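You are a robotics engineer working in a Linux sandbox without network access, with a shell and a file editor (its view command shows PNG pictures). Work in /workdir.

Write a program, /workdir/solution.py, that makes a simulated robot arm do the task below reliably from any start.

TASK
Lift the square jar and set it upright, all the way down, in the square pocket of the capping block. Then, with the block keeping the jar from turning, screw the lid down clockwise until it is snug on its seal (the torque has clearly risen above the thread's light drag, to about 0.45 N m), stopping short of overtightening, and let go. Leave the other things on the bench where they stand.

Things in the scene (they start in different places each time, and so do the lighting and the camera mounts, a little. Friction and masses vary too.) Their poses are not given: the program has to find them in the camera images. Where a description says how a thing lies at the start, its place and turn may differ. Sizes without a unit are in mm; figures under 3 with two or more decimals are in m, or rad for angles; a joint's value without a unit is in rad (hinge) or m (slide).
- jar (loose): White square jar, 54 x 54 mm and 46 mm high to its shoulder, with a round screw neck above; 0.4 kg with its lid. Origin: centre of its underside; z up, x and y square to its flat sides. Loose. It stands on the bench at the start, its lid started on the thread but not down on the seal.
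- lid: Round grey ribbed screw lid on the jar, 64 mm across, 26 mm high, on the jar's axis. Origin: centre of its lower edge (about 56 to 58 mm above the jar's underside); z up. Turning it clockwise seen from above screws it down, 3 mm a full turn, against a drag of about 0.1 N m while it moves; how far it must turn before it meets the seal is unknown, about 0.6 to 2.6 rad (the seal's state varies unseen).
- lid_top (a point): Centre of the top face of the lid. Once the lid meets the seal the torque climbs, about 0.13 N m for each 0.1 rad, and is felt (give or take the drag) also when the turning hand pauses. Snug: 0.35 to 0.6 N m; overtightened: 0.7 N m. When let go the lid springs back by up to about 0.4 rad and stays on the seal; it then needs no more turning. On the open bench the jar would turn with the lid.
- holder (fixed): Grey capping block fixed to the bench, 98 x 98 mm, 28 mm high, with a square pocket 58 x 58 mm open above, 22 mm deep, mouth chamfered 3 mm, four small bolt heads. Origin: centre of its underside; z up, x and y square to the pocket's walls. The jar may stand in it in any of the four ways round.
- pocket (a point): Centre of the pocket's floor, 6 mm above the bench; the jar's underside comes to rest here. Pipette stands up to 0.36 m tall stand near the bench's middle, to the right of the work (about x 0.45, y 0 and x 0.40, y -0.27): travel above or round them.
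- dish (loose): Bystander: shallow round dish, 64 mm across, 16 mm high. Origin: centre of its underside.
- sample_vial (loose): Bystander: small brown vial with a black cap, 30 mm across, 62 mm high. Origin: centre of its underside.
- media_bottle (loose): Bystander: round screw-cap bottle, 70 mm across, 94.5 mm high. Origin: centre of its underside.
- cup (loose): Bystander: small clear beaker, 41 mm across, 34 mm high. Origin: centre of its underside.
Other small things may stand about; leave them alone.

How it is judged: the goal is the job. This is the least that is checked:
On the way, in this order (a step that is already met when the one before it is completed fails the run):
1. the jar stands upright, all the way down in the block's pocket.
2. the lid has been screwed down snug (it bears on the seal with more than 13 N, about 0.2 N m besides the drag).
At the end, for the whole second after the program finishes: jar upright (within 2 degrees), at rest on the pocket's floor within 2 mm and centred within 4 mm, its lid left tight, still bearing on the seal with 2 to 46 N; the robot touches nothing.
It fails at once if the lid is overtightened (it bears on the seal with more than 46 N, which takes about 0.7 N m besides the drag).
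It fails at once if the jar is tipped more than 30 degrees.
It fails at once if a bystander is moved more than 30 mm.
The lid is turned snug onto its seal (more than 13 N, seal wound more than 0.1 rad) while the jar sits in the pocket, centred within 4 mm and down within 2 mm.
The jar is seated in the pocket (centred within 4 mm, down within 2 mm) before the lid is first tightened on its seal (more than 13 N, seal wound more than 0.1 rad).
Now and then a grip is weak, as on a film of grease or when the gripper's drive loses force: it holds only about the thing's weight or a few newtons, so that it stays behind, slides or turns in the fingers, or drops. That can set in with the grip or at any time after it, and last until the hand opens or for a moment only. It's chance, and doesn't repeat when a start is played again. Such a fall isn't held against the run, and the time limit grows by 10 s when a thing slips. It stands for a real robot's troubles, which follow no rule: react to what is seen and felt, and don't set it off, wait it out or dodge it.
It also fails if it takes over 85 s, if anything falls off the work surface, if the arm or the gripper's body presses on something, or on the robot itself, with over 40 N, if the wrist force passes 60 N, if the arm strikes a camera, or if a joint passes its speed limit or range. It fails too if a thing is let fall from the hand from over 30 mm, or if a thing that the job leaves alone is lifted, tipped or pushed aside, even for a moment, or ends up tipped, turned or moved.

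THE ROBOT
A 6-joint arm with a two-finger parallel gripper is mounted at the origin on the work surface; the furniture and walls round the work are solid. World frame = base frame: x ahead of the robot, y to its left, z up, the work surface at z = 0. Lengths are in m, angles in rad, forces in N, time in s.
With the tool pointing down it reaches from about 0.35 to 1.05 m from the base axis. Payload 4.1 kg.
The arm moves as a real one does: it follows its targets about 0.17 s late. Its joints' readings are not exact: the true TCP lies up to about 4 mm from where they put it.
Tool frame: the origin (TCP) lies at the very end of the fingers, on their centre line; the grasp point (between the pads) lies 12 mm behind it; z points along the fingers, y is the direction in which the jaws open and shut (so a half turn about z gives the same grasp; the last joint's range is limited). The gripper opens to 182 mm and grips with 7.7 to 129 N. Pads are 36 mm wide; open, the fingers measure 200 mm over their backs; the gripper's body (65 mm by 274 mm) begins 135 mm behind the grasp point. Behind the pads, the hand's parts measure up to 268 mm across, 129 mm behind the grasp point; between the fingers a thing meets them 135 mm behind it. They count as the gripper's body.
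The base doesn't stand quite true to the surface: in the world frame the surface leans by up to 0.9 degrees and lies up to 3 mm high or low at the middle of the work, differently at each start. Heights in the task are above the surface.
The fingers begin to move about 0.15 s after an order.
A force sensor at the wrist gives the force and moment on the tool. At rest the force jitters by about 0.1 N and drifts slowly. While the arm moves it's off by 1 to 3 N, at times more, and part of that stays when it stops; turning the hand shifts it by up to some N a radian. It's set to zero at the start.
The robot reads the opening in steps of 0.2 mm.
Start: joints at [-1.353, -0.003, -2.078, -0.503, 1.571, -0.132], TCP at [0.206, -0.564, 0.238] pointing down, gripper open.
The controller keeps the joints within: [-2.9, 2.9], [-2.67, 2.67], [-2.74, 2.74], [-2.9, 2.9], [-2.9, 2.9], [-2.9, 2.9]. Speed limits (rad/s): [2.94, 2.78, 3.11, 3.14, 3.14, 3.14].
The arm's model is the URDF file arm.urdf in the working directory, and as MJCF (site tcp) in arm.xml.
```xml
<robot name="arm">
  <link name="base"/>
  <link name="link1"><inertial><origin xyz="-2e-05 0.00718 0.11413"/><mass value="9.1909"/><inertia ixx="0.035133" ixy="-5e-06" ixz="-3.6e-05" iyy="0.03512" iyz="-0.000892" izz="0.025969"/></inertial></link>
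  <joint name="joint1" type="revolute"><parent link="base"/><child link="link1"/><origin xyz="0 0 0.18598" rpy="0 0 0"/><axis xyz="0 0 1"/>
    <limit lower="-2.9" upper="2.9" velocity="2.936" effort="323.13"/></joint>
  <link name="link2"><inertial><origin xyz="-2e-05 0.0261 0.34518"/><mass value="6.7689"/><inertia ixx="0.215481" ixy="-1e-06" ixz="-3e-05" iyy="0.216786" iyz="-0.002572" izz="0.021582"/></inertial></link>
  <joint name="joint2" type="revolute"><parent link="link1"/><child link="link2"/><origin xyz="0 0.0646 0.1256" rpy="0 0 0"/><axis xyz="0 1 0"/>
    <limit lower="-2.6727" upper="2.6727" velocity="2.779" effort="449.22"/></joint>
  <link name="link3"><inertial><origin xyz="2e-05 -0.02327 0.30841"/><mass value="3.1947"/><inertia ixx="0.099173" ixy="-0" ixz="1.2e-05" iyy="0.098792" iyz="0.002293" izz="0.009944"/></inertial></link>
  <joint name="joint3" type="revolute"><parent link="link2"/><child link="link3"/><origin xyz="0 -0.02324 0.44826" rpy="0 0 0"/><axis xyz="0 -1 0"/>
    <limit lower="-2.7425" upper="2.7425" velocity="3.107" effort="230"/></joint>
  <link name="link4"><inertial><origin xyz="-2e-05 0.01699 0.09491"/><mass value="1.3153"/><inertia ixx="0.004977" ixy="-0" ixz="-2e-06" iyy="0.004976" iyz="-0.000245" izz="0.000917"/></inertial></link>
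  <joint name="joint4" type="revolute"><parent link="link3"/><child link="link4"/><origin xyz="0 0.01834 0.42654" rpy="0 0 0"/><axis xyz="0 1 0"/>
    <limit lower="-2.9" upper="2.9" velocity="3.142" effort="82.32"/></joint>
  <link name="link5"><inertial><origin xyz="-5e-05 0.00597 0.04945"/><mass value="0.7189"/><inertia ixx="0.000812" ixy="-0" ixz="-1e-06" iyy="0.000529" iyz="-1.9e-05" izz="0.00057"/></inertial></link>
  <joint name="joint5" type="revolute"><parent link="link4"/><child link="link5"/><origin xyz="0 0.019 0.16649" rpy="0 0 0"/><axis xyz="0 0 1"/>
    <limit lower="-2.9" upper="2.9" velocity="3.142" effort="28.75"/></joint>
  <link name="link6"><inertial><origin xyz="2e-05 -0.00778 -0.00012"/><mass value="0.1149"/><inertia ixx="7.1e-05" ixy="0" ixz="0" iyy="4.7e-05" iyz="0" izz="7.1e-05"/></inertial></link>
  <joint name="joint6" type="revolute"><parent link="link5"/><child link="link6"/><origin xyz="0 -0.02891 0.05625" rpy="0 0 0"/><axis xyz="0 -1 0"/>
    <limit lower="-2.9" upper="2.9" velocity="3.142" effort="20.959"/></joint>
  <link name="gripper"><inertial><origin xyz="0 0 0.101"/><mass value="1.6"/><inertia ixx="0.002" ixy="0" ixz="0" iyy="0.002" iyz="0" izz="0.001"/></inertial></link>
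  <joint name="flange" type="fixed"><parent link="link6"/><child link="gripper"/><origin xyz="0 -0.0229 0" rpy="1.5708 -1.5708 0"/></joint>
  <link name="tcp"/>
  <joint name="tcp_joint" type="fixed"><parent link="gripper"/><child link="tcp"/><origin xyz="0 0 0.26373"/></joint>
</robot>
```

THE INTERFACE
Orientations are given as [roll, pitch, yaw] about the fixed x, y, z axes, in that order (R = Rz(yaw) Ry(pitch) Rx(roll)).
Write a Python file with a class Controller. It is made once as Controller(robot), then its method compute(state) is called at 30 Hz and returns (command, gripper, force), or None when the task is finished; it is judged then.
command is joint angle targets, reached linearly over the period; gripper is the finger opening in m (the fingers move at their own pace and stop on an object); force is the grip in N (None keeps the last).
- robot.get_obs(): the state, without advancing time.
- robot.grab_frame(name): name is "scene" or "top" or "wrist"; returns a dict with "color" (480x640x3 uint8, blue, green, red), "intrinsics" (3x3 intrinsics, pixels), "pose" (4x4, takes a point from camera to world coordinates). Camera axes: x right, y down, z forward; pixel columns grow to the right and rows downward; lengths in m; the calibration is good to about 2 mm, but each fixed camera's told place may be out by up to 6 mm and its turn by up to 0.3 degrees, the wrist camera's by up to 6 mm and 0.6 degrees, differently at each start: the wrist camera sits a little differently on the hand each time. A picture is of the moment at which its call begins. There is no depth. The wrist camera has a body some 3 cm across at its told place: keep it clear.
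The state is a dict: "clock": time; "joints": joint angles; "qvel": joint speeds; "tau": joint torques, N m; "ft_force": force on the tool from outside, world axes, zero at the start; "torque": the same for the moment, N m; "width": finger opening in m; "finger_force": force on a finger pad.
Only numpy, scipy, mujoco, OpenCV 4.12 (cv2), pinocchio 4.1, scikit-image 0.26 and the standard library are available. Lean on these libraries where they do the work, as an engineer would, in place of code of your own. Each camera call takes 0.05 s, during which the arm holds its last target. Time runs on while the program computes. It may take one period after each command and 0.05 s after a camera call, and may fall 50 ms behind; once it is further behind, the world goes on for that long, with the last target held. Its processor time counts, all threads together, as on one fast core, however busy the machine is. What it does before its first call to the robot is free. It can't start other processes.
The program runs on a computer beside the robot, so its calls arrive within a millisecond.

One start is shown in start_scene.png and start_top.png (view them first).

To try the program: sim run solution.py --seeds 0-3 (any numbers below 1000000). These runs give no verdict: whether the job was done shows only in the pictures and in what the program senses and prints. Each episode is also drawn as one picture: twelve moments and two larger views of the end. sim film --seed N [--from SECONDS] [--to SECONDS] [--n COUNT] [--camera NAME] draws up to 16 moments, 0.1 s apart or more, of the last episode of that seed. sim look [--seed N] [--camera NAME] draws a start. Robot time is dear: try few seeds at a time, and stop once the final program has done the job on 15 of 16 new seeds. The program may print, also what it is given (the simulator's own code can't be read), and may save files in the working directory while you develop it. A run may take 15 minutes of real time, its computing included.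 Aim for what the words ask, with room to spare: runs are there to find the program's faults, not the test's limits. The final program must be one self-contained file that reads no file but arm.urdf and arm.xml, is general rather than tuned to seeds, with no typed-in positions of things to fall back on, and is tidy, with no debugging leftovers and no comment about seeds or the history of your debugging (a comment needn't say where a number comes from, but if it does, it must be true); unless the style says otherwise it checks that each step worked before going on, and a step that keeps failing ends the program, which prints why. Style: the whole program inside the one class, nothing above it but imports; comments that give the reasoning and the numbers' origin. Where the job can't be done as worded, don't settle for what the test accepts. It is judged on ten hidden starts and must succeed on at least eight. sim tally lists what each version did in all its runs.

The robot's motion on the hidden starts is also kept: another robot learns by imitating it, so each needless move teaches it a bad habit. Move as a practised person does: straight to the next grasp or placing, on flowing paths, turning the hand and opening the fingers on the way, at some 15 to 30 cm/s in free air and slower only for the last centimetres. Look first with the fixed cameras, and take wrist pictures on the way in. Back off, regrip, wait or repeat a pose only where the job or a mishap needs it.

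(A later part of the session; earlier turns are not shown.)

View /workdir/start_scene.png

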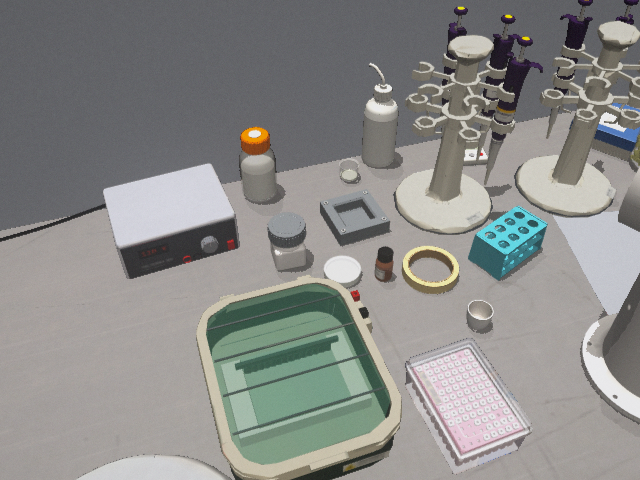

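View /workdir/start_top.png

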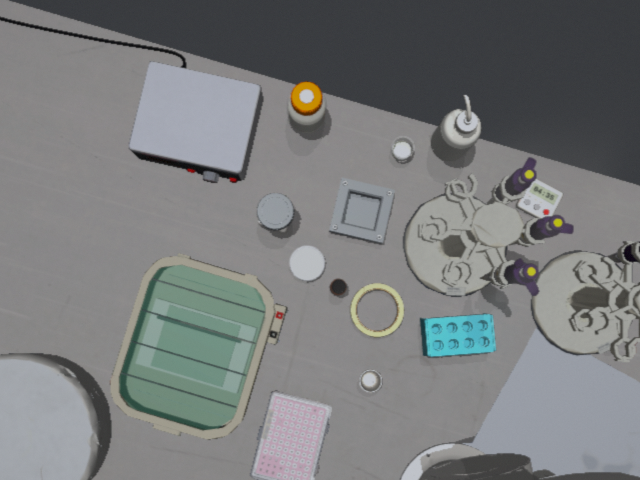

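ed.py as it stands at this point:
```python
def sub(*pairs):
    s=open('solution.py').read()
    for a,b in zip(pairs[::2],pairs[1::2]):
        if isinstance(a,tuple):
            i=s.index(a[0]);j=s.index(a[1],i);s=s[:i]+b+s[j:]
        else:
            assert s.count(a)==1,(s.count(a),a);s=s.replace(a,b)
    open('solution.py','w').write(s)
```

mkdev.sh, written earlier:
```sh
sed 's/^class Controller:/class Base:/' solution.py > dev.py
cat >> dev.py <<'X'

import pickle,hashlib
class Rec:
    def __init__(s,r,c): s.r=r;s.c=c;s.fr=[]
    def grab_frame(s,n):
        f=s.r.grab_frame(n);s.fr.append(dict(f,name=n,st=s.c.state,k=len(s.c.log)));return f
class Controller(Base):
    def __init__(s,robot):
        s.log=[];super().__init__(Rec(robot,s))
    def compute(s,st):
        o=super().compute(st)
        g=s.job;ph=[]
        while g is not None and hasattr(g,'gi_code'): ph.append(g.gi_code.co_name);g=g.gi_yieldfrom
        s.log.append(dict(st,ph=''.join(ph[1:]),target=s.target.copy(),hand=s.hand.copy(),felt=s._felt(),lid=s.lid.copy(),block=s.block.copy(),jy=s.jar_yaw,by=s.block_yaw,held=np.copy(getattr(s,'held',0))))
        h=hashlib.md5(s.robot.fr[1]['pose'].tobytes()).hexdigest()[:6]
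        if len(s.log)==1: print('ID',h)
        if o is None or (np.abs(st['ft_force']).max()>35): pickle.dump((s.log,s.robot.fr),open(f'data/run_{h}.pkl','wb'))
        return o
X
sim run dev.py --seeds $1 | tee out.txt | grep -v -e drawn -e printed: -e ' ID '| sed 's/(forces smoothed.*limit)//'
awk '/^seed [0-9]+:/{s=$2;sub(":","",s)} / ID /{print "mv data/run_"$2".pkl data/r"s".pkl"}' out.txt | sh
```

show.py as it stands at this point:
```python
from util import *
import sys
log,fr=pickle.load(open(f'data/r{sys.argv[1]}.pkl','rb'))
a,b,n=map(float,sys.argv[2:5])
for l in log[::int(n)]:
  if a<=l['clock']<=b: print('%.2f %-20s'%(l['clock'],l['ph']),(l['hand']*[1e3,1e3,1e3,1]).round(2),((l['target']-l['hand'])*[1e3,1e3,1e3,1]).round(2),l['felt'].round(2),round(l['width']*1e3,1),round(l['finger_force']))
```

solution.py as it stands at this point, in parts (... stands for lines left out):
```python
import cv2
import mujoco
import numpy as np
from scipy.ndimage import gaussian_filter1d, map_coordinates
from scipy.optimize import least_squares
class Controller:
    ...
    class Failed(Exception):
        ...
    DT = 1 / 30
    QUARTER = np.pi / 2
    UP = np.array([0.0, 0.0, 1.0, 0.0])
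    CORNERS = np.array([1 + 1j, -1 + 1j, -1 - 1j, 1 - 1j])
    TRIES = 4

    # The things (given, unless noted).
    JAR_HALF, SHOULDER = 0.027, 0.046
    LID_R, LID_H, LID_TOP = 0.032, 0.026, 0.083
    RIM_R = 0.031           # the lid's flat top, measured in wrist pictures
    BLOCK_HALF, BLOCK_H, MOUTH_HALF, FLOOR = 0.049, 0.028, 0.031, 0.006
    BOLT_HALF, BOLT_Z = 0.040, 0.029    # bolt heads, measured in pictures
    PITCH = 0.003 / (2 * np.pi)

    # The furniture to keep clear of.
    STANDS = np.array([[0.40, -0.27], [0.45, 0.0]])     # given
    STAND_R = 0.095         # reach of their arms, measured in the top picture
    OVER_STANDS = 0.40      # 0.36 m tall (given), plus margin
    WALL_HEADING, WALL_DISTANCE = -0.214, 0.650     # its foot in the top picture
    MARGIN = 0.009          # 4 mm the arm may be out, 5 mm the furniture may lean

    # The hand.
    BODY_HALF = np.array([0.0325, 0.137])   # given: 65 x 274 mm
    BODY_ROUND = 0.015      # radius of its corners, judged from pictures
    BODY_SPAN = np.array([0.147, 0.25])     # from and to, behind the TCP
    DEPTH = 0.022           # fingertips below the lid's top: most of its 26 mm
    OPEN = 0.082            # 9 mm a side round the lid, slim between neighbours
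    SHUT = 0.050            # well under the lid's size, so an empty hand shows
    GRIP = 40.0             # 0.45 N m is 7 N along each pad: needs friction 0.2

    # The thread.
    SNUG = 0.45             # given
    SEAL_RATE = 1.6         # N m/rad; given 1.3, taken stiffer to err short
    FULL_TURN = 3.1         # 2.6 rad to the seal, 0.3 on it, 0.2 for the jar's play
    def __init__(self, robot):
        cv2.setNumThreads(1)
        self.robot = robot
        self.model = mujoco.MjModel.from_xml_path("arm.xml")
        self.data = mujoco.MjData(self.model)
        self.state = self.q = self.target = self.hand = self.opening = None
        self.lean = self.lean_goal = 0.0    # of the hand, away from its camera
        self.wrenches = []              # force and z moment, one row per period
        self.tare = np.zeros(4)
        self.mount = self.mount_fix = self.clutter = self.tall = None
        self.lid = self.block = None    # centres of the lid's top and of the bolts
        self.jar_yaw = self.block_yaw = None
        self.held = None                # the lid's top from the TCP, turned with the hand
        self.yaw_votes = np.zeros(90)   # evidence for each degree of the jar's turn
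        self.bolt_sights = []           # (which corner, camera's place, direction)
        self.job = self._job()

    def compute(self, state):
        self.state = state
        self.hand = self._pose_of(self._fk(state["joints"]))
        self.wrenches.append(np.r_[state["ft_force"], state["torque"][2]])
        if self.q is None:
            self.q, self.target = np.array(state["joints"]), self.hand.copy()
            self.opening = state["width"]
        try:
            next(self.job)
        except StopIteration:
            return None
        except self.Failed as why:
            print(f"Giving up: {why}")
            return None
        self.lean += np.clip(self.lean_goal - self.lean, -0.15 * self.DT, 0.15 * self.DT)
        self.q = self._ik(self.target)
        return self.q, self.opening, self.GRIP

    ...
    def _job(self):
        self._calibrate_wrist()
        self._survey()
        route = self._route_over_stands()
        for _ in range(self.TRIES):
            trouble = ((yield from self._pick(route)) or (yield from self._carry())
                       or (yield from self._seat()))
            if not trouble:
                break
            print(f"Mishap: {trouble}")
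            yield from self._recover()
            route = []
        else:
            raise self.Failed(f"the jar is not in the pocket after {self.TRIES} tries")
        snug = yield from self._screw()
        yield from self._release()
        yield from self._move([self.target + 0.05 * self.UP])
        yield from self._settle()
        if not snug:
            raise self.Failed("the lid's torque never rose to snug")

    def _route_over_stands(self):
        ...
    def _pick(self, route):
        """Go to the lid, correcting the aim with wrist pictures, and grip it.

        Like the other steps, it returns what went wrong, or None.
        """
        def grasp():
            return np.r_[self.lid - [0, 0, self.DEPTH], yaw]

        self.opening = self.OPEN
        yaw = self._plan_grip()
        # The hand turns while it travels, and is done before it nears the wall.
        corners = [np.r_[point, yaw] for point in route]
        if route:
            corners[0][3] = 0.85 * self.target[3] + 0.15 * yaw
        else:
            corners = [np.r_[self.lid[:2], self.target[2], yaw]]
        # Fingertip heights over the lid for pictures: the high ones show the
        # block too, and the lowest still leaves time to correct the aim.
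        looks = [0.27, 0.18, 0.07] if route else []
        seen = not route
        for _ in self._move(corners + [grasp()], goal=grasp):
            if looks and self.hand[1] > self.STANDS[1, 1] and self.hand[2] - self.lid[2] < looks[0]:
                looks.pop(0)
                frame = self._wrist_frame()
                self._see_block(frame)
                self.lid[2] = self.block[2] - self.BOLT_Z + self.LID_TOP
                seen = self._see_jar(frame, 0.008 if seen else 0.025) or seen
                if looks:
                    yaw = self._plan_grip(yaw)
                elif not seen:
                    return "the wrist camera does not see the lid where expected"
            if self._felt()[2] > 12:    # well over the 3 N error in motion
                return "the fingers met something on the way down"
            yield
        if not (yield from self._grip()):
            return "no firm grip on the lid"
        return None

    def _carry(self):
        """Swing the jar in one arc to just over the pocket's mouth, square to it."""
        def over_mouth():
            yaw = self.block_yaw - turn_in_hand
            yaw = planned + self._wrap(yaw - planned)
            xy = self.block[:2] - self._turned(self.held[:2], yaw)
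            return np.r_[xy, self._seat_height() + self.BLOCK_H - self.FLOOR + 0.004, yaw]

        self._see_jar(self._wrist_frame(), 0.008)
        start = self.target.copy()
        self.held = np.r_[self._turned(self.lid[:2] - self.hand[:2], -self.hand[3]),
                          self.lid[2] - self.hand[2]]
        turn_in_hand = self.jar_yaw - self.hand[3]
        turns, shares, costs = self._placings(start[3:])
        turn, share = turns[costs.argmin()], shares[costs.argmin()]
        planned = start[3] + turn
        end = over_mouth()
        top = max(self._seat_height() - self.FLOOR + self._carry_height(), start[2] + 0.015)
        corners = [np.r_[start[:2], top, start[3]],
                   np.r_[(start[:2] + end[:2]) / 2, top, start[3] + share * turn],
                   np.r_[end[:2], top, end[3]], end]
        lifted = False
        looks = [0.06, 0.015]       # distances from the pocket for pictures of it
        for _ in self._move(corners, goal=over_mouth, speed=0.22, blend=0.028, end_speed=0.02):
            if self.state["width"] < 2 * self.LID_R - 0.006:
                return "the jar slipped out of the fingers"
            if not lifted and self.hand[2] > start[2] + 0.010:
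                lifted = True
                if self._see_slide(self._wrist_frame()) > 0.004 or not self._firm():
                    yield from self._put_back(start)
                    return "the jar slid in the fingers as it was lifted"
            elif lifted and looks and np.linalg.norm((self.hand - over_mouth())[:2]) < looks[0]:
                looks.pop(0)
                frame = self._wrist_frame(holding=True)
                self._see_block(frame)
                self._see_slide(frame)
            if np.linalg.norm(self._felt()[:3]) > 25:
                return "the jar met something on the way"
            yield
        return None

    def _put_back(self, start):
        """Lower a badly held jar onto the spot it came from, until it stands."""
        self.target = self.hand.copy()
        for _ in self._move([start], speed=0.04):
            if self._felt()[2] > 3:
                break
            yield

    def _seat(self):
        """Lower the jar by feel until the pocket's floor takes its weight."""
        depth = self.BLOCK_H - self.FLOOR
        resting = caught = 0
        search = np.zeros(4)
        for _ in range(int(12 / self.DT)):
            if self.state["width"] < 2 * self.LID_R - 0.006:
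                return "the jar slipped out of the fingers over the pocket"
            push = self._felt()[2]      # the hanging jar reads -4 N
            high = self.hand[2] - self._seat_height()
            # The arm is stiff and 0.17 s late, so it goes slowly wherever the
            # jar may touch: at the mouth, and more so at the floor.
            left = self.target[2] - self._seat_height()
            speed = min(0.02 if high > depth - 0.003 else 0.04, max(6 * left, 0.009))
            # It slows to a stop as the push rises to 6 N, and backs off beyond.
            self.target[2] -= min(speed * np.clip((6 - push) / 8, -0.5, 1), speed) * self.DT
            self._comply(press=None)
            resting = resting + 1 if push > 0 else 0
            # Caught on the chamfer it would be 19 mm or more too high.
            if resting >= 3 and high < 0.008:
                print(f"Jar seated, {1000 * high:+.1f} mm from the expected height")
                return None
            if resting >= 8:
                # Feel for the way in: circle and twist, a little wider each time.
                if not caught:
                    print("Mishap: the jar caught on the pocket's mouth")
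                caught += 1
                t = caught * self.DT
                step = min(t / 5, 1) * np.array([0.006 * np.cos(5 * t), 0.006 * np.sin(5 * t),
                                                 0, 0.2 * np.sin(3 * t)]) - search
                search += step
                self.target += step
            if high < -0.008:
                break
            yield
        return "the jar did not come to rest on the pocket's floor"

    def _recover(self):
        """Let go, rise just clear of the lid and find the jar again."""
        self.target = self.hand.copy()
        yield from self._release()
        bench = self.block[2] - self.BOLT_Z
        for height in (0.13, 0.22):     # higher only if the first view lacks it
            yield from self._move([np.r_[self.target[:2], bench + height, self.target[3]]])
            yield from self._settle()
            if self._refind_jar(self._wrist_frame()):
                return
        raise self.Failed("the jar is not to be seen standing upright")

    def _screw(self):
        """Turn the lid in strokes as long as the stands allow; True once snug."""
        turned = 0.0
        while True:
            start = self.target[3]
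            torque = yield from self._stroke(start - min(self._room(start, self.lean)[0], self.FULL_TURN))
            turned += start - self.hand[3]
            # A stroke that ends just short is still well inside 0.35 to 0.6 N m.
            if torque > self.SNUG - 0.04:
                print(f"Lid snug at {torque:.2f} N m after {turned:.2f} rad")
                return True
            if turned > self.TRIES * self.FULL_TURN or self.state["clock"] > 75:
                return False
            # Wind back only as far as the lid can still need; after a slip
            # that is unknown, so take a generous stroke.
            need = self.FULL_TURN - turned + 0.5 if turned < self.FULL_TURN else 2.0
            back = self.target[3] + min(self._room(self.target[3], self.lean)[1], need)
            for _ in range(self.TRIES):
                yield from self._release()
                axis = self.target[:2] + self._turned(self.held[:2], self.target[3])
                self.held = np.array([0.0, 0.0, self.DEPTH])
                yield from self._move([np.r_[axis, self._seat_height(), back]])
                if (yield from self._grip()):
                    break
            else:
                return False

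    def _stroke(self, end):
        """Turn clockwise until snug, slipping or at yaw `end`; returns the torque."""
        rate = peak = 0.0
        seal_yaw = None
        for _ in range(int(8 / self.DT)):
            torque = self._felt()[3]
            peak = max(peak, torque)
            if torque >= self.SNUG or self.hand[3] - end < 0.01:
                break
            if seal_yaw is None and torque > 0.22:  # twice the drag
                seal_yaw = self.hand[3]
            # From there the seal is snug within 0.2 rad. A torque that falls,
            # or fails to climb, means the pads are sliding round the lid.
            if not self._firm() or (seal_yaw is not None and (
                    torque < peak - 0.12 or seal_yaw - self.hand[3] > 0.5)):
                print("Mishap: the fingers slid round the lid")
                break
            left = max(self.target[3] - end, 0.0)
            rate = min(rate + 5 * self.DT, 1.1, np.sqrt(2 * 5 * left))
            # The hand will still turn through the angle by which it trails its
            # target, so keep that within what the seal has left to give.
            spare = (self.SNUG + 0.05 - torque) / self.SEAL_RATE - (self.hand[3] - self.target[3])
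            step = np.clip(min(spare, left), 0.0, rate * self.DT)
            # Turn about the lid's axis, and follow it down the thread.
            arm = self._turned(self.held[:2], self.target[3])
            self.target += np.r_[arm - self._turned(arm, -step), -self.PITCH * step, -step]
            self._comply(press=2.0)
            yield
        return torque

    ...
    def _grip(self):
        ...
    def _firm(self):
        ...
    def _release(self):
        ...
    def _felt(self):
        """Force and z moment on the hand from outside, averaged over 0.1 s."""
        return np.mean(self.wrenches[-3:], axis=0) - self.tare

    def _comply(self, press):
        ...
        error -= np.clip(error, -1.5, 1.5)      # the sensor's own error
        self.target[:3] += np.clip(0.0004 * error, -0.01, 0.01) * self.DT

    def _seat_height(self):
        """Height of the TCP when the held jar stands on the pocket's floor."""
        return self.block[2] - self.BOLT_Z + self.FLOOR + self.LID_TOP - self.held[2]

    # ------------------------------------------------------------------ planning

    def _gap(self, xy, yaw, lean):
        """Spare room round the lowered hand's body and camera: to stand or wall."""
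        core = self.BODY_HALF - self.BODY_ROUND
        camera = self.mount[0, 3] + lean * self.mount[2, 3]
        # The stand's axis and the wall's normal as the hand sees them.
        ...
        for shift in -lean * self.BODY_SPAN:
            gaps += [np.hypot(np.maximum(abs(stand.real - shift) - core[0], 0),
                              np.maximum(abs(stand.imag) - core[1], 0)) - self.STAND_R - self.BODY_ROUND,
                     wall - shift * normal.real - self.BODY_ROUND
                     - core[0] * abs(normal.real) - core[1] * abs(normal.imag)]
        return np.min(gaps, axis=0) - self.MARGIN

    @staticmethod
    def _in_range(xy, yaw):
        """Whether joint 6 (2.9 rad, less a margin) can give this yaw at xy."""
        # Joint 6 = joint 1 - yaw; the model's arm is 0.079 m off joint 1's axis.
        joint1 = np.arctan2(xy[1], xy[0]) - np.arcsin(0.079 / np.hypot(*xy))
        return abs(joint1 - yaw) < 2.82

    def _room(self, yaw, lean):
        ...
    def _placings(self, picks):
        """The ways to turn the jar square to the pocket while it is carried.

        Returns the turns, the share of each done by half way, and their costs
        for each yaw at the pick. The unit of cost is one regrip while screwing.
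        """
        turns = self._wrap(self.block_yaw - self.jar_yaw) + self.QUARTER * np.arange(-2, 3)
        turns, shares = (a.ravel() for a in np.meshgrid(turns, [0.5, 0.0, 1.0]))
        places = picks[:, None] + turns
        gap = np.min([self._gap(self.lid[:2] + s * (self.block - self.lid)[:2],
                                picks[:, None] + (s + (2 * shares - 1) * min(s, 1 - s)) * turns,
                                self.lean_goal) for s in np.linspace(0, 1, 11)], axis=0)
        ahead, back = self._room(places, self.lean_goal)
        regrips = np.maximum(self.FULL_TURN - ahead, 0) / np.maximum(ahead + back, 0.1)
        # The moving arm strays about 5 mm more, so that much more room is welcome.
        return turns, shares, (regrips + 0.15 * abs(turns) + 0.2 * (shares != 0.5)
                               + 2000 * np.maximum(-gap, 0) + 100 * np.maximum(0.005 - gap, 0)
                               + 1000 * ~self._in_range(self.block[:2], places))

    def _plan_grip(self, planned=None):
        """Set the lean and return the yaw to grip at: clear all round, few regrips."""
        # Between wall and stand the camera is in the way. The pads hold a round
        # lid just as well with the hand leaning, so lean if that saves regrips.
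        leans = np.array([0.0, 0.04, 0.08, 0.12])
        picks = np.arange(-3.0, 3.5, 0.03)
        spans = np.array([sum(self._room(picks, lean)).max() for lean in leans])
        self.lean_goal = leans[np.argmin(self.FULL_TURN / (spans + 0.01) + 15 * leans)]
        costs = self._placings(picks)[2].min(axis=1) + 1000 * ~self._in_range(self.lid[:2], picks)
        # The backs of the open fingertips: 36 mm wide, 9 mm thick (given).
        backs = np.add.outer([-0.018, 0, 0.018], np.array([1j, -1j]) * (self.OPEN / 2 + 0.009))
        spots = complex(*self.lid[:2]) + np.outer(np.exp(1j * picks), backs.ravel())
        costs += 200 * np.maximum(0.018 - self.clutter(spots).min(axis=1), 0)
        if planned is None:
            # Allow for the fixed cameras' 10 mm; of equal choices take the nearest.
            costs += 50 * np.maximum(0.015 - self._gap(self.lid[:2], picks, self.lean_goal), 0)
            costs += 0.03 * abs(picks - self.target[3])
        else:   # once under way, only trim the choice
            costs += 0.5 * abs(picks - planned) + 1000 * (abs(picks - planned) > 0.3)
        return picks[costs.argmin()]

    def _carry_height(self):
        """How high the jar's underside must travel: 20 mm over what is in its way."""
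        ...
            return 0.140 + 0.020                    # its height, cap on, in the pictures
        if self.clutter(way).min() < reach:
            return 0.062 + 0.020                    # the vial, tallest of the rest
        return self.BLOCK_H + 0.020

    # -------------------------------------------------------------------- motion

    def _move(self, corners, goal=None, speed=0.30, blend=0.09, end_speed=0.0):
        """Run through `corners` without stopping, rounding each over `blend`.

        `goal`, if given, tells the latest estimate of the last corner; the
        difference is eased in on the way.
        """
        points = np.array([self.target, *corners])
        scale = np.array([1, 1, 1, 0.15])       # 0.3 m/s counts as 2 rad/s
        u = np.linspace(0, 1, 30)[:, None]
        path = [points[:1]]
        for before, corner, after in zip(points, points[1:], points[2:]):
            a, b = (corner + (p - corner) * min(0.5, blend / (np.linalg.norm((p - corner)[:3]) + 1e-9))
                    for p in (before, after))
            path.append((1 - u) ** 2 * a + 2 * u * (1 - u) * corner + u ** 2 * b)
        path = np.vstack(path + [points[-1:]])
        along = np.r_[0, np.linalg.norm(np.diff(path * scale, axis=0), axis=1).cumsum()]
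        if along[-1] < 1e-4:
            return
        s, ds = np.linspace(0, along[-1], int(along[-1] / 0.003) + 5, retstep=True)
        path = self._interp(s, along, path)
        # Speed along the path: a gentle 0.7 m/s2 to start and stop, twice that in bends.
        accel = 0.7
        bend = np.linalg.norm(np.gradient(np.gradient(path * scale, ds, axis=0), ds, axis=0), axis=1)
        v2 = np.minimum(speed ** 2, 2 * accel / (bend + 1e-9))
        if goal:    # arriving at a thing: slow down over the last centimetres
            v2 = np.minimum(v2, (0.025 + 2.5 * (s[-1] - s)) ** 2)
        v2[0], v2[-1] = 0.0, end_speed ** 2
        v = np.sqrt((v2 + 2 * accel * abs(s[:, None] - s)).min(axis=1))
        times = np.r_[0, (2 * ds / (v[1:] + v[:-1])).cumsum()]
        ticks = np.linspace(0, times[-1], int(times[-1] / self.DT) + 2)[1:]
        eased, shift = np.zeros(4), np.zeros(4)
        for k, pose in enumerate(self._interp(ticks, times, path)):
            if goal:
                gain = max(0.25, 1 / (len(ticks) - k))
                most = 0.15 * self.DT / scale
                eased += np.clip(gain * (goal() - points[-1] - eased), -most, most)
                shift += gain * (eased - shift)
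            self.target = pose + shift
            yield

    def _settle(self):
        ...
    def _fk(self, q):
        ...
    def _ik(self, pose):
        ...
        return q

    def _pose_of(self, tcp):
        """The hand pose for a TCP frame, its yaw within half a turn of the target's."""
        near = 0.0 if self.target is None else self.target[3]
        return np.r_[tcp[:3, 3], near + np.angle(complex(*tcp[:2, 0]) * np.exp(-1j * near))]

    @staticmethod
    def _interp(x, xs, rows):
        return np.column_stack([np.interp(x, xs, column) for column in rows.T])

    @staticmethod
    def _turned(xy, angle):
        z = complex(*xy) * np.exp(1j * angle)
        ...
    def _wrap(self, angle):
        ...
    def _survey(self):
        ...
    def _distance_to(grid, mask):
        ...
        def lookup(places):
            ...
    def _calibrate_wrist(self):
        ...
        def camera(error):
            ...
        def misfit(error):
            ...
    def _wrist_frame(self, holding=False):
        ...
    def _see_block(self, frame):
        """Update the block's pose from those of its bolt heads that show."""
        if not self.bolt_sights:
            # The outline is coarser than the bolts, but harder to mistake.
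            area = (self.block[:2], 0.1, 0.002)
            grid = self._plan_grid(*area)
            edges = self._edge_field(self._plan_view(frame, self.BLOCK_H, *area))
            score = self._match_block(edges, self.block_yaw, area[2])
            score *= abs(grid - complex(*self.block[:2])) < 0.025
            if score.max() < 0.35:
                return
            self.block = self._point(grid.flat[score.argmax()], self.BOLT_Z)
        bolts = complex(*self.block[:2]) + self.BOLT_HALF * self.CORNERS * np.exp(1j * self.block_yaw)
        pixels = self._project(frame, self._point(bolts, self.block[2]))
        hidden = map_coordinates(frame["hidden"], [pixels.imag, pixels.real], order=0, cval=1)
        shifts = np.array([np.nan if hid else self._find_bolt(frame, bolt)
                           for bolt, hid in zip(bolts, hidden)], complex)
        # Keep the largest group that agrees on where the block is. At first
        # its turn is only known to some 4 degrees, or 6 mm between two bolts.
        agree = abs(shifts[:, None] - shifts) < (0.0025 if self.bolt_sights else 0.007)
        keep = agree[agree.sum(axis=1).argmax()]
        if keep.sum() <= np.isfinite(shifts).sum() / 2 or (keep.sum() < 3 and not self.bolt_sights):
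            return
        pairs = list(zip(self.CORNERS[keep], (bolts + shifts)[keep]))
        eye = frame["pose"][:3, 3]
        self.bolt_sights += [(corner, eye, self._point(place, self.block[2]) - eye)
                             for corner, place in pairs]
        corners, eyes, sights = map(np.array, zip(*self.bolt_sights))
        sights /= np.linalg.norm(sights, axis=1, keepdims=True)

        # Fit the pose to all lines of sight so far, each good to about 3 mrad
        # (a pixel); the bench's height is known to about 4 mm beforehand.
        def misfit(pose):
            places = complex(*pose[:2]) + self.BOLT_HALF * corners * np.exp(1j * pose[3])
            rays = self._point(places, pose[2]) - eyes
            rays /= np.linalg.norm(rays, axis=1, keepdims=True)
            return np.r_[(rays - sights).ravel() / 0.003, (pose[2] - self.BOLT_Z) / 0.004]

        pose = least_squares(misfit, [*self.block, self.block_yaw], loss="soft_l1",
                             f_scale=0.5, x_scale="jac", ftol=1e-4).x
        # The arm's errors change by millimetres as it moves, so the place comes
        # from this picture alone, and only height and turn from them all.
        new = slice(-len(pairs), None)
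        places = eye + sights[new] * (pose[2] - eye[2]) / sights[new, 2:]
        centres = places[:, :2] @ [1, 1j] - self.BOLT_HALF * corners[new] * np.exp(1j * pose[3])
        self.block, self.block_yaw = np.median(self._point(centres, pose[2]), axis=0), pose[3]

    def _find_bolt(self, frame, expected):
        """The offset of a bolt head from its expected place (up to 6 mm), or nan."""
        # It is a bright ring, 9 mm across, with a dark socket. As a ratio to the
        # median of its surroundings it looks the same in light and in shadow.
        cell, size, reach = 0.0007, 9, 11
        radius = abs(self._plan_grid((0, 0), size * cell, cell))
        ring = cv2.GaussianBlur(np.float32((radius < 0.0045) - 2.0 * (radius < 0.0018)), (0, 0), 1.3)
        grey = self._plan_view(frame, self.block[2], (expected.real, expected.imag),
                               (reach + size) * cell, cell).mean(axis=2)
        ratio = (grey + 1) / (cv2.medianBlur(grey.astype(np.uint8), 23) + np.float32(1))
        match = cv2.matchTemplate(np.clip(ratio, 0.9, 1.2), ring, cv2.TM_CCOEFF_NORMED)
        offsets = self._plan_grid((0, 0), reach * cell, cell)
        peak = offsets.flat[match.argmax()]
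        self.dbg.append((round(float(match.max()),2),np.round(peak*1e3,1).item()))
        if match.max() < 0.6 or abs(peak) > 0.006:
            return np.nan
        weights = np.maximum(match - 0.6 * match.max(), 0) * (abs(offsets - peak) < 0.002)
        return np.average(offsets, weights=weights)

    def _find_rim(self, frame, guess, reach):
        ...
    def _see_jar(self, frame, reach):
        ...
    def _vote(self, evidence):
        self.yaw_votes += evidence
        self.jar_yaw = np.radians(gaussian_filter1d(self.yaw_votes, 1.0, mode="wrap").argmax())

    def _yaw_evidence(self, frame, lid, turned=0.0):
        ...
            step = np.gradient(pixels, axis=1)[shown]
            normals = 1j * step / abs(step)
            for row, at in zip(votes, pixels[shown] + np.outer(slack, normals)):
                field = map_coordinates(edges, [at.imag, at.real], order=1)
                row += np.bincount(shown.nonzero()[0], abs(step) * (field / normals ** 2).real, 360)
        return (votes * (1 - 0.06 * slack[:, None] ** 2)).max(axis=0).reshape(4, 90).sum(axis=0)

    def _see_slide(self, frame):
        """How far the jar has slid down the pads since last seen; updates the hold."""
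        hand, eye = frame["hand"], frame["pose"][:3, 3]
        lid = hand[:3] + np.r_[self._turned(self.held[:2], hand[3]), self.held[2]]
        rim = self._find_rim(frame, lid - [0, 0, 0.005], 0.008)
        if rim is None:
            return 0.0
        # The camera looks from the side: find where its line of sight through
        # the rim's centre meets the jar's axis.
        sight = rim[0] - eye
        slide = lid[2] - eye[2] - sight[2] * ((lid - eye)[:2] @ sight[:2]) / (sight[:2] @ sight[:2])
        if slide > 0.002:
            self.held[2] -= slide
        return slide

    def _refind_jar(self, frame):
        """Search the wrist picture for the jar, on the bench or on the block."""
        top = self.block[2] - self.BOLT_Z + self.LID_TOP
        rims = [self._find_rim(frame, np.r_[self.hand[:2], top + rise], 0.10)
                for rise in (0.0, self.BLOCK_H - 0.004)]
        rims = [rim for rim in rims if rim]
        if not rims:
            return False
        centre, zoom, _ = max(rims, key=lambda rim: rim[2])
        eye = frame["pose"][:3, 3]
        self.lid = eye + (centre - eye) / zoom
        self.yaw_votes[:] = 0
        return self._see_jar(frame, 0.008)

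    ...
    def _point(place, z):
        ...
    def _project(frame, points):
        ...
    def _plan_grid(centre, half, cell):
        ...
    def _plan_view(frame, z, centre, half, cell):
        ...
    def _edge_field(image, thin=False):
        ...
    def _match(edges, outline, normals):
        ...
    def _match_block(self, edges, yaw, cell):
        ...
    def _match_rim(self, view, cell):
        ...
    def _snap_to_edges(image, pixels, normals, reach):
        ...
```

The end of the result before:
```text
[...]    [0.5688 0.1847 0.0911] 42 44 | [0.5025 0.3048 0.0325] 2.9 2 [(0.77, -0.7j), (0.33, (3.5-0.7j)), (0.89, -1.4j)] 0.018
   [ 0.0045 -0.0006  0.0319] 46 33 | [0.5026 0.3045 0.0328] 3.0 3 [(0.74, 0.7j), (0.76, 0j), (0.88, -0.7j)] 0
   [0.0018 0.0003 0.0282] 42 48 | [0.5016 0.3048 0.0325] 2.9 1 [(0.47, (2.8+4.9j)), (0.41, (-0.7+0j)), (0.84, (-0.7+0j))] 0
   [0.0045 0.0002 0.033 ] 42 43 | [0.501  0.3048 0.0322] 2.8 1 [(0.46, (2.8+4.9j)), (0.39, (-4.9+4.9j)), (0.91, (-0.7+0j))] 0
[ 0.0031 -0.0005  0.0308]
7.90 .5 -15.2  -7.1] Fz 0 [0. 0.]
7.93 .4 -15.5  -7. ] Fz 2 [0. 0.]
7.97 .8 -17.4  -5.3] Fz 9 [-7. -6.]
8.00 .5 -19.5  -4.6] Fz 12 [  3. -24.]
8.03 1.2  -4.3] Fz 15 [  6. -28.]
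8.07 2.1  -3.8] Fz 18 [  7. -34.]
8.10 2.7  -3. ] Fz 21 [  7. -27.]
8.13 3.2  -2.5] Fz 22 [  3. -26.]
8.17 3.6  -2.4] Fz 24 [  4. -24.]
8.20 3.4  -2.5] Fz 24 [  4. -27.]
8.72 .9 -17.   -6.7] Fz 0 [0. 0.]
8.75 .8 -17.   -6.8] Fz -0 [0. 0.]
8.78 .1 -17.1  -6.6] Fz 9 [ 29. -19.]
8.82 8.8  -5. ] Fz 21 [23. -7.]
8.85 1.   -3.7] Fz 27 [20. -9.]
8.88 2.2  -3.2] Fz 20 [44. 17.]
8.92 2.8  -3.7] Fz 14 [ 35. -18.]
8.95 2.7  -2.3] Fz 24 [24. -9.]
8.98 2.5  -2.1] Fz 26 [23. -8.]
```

```bash
cd /workdir; python3 - <<'E'
from ed import sub
sub(
"        self.dbg.append((round(float(match.max()),2),np.round(peak*1e3,1).item()))\n","",
"cell, size, reach = 0.0007, 9, 11","cell, size, reach = 0.0007, 8, 11",
"(keep.sum() < 3 and not","(keep.sum() < 2 and not",
"about 4 mm beforehand","about 5 mm beforehand","self.BOLT_Z) / 0.004","self.BOLT_Z) / 0.005",
"# force and z moment, one row per period","# force and moment, one row per period",
"self.tare = np.zeros(4)","self.tare = np.zeros(6)\n        self.drags = [0.1] * 3          # the thread's drag: as given, then as felt",
'state["torque"][2]]','state["torque"]]',
"    DEPTH = 0.022 ","    SENSOR = 0.264          # the force sensor, taken to be at the model's flange\n    DEPTH = 0.022 ",
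("            trouble = ((yield","            if not trouble:"),'''            trouble = yield from self._pick(route)
            if not trouble and not self._in_pocket():   # it may have dropped in
                trouble = (yield from self._carry()) or (yield from self._seat())
''',
"yield from self._move([self.target + 0.05 * self.UP])","yield from self._move([self.target + 0.05 * self.UP], slow_start=True)",
'''        else:
            corners = [np.r_[self.lid[:2], self.target[2], yaw]]
''','''        elif np.linalg.norm((self.lid - self.hand[:3])[:2]) > 0.008:
            over = max(self.target[2], self.lid[2] + 0.025)
            corners = [np.r_[self.target[:2], over, self.target[3]], np.r_[self.lid[:2], over, yaw]]
''',
'''                self.lid[2] = self.block[2] - self.BOLT_Z + self.LID_TOP
''','''                self.lid[2] = self._bench() + self.LID_TOP
''',
'''            return "no firm grip on the lid"
''','''            return "no firm grip on the lid"
        if not self._see_jar(self._wrist_frame(), 0.008):
            return "the lid is not to be seen between the fingers"
        self.held = np.r_[self._turned(self.lid[:2] - self.hand[:2], -self.hand[3]),
                          self.lid[2] - self.hand[2]]
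''',
("        def over_mouth():","        turns, shares, costs = self._placings(start"),'''        def over_mouth():
            yaw = start[3] + turn + self._wrap(self.block_yaw - self.jar_yaw - turn)
            xy = self.block[:2] - self._turned(self.held[:2], yaw)
            return np.r_[xy, self._seat_height() + self.POCKET + 0.006, yaw]

        start = self.target.copy()
''',
"        planned = start[3] + turn\n","",
"    BOLT_HALF, BOLT_Z","    POCKET = BLOCK_H - FLOOR\n    BOLT_HALF, BOLT_Z",
"speed=0.22, blend=0.028, end_speed=0.02):","speed=0.25, blend=0.022,\n                            slow_start=True, end_speed=0.02):",
"self._see_slide(self._wrist_frame()) > 0.004","self._see_held(self._wrist_frame(), start[3]) > 0.004",
"self._see_slide(frame)","self._see_held(frame, start[3])",
("    def _seat(self)","    def _screw"),'''    def _seat(self):
        """Lower the jar into the pocket, shifting it by feel if it catches."""
        for _ in range(2 * self.TRIES):
            touch = yield from self._lower()
            if touch is None:
                return "the jar slipped in the fingers over the pocket"
            # Caught on the chamfer it would be 19 mm or more too high.
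            high = self.hand[2] - self._seat_height()
            if high < 0.009:
                print(f"Jar seated, {1000 * high:+.1f} mm from the expected height")
                self.target[2] = self.hand[2] - 0.0005
                return None
            print("Mishap: the jar caught on the pocket's mouth")
            # The moment about the jar's foot tells which side touched, and which
            # way the mouth twists it: lift off, and move 1.5 mm and a little round.
            moment = self._moment(touch, self.LID_TOP)
            away = np.array([moment[1], -moment[0]])
            shift = np.r_[0.0015 * away / max(np.linalg.norm(away), 0.015 * touch[2]),
                          0, np.clip(0.3 * moment[2], -0.03, 0.03)]
            self.target[2] = self.hand[2]
            yield from self._move([self.target + shift + 0.006 * self.UP])
            yield from self._settle()
        raise self.Failed("the jar will not go into the pocket")

    def _lower(self):
        """Descend until the jar is stopped; returns the touch's wrench (None: lost hold)."""
        hanging, heights = self._felt(), [np.inf] * 3
        for tick in range(int(6 / self.DT)):
            felt = self._felt()
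            heights.append(self.hand[2] - self._seat_height())
            if self.state["width"] < 2 * self.LID_R - 0.006 or heights[-1] < -0.008:
                break
            if felt[2] < -2.5:      # the jar weighs 4 N
                hanging = felt
            if felt[2] > 10 or (felt[2] > 2 and heights[-3] - heights[-1] < 0.0003):
                return felt - hanging
            # The arm is stiff and 0.17 s late, so it goes slowly wherever the
            # jar may touch: at the mouth, and more so at the floor.
            left = self.target[2] - self._seat_height()
            speed = np.clip(6 * (left - 0.001), 0.008, 0.04)
            if heights[-1] > self.POCKET - 0.002:
                # A joint that has just reversed sticks for a moment and pulls the
                # hand aside: ease off until it is back on line.
                astray = np.linalg.norm((self.target - self.hand)[:2]) > 0.001
                speed = 0.005 if astray and tick < 1 / self.DT else min(speed, 0.02)
            self.target[2] -= speed * self.DT
            yield
        return None

    def _recover(self):
        """Let go and find the jar again, rising for a wider view only if need be."""
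        self.target = self.hand.copy()
        yield from self._release()
        for height in (0.0, 0.14, 0.22):
            rise = self._bench() + height - self.target[2]
            yield from self._move([self.target + max(rise, 0) * self.UP], slow_start=True)
            yield from self._settle()
            if self._refind_jar(self._wrist_frame()):
                return
        raise self.Failed("the jar is not to be seen standing upright")

''',
("            # A stroke that ends just short","                print(f\"Lid snug"),'''            # A stroke that ends just short is still well inside 0.35 to 0.6 N m.
            if torque > self._snug() - 0.03:
''',
("            for _ in range(self.TRIES):\n                yield from self._release()","                if (yield from self._grip())"),'''            axis = self.hand[:2] + self._turned(self.held[:2], self.hand[3])
            height = self.hand[2] + self.held[2] - self.DEPTH
            self.held = np.array([0.0, 0.0, self.DEPTH])
            for _ in range(self.TRIES):
                yield from self._release()
                yield from self._move([np.r_[axis, height, back]])
''',
("            torque = self._felt()[3]","                print(\"Mishap: the fingers slid"),'''            felt = self._felt()
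            torque = self._moment(felt, 0.0)[2]
            peak = max(peak, torque)
            if torque >= self._snug() or self.hand[3] - end < 0.015:
                break
            if 0.05 < torque < 0.22 and rate > 0.5:
                self.drags.append(torque)
            if seal_yaw is None and torque > 0.28:      # clearly more than drag
                seal_yaw = self.hand[3]
            # From there the seal is snug within 0.2 rad. A torque that falls,
            # or fails to climb, means the pads are sliding round the lid.
            if not self._firm() or (seal_yaw is not None and (
                    torque < peak - 0.12 or seal_yaw - self.hand[3] > 0.45)):
''',
"spare = (self.SNUG + 0.05 - torque)","spare = (self._snug() + 0.06 - torque)",
'''            self._comply(press=2.0)
            yield
        return torque
''','''            # Give way to side forces over 8 N, and bear down with 0 to 15 N. The
            # bands are wide because the joints' friction rules out finer control.
            excess = felt[:3] - np.clip(felt[:3], [-8, -8, 0], [8, 8, 15])
            self.target[:3] += np.clip(0.0004 * excess, -0.005, 0.005) * self.DT
            yield
        return torque

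    def _snug(self):
        """The torque to stop at: a little more if the drag leaves the seal too little."""
        return max(self.SNUG, np.median(self.drags) + 0.30)
''',
("        \"\"\"Force and z moment","    # ------------------------------------------------------------------ planning"),'''        """Force and moment on the hand from outside, averaged over 0.1 s."""
        return np.mean(self.wrenches[-3:], axis=0) - self.tare

    def _moment(self, wrench, below):
        """A felt moment, taken about the jar's axis `below` the lid's top."""
        offset = self.held[:2] + [self.SENSOR * self.lean, 0]
        arm = np.r_[self._turned(offset, self.hand[3]), self.held[2] - below - self.SENSOR]
        return wrench[3:] - np.cross(arm, wrench[:3])

    def _bench(self):
        return self.block[2] - self.BOLT_Z

    def _seat_height(self):
        """Height of the TCP when the held jar stands on the pocket's floor."""
        return self._bench() + self.FLOOR + self.LID_TOP - self.held[2]

    def _in_pocket(self):
        """Whether the lid was last seen where only a seated jar's can be."""
        off = self.lid - np.r_[self.block[:2], self._bench() + self.FLOOR + self.LID_TOP]
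        return np.linalg.norm(off[:2]) < 0.006 and off[2] < 0.008

''',
("        gap = np.min([self._gap(self.lid[:2] + s","        ahead, back = self._room(places"),'''        gap = self._least_gap(self.lid[:2], self.block[:2], picks[:, None], turns, shares)
''',
"    @staticmethod\n    def _in_range",'''    def _least_gap(self, start, end, yaw, turn, share=0.5):
        """The least spare room on a straight way with `share` of `turn` done half way."""
        return np.min([self._gap(start + s * (end - start),
                                 yaw + (s + (2 * share - 1) * min(s, 1 - s)) * turn, self.lean_goal)
                       for s in np.linspace(0, 1, 11)], axis=0)

    @staticmethod
    def _in_range''',
("        if planned is None:\n            # Allow","        return picks[costs"),'''        if planned is None:
            # Allow for the fixed cameras' 10 mm; of equal choices take the nearest.
            costs += 50 * np.maximum(0.015 - self._gap(self.lid[:2], picks, self.lean_goal), 0)
            costs += 0.03 * abs(picks - self.target[3])
        else:
            # Near the work, change the yaw little, and not through an obstacle.
            change = picks - planned
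            gap = self._least_gap(self.lid[:2], self.lid[:2], planned, change)
            costs += 0.5 * abs(change) + 3 * change ** 2 + 2000 * np.maximum(-gap, 0)
''',
"        yaw = self._plan_grip()\n","        yaw = self._plan_grip(None if route else self.target[3])\n",
"def _plan_grip(self, planned=None)","def _plan_grip(self, planned)",
"blend=0.09, end_speed=0.0):","blend=0.09, slow_start=False, end_speed=0.0):",
"        v2[0], v2[-1]","        if slow_start:  # leaving one: a brisk start would pull the hand aside\n            v2 = np.minimum(v2, (0.025 + 6 * s) ** 2)\n        v2[0], v2[-1]",
("    def _see_slide","        hand, eye ="),'''    def _see_held(self, frame, pick_yaw):
        """Update how the jar hangs in the hand; returns how far it has slid down."""
''',
'''        if slide > 0.002:
            self.held[2] -= slide
''','''        if slide > 0.003:
            self.held[2] -= slide
            lid[2] -= slide
            self.yaw_votes *= 0.1       # it may have turned as well
        self._vote(self._yaw_evidence(frame, lid, hand[3] - pick_yaw))
''',
"top = self.block[2] - self.BOLT_Z + self.LID_TOP","top = self._bench() + self.LID_TOP",
"        self.yaw_votes += evidence\n",'''        """Add evidence on the jar's turn at the pick; newer, closer pictures count more."""
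        self.yaw_votes = 0.7 * self.yaw_votes + evidence
''')
E
sed -i "s/l\['felt'\].round(2)/l['felt'][[0,1,2,5]].round(2)/" show.py; bash mkdev.sh 0-3
```

```text
seed 0: ran (19.07 s, 0.13 s of it while the program computed)
  peaks : {'wrist_N': 24.23, 'joint_speed': 0.28}
    Mishap: the jar caught on the pocket's mouth
    Mishap: the jar caught on the pocket's mouth
    Mishap: the jar caught on the pocket's mouth
    Mishap: the jar caught on the pocket's mouth
    Mishap: the jar caught on the pocket's mouth
    Mishap: the jar caught on the pocket's mouth
    Mishap: the jar caught on the pocket's mouth
    Mishap: the jar caught on the pocket's mouth
    Giving up: the jar will not go into the pocket
seed 1: ran (14.9 s, 0.1 s of it while the program computed)
  peaks : {'wrist_N': 14.93, 'joint_speed': 0.35}
    Jar seated, -2.0 mm from the expected height
    Lid snug at 0.47 N m after 2.68 rad
seed 2: ran (17.24 s, 0.21 s of it while the program computed)
  peaks : {'wrist_N': 23.59, 'joint_speed': 0.62}
    Jar seated, -3.4 mm from the expected height
    Lid snug at 0.49 N m after 1.97 rad
seed 3: ran (19.68 s, 0.12 s of it while the program computed)
  peaks : {'wrist_N': 31.87, 'joint_speed': 0.25}
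    Mishap: the jar caught on the pocket's mouth
    Mishap: the jar caught on the pocket's mouth
    Mishap: the jar caught on the pocket's mouth
    Mishap: the jar caught on the pocket's mouth
    Mishap: the jar caught on the pocket's mouth
    Mishap: the jar caught on the pocket's mouth
    Mishap: the jar caught on the pocket's mouth
    Mishap: the jar caught on the pocket's mouth
    Giving up: the jar will not go into the pocket
4 run
```

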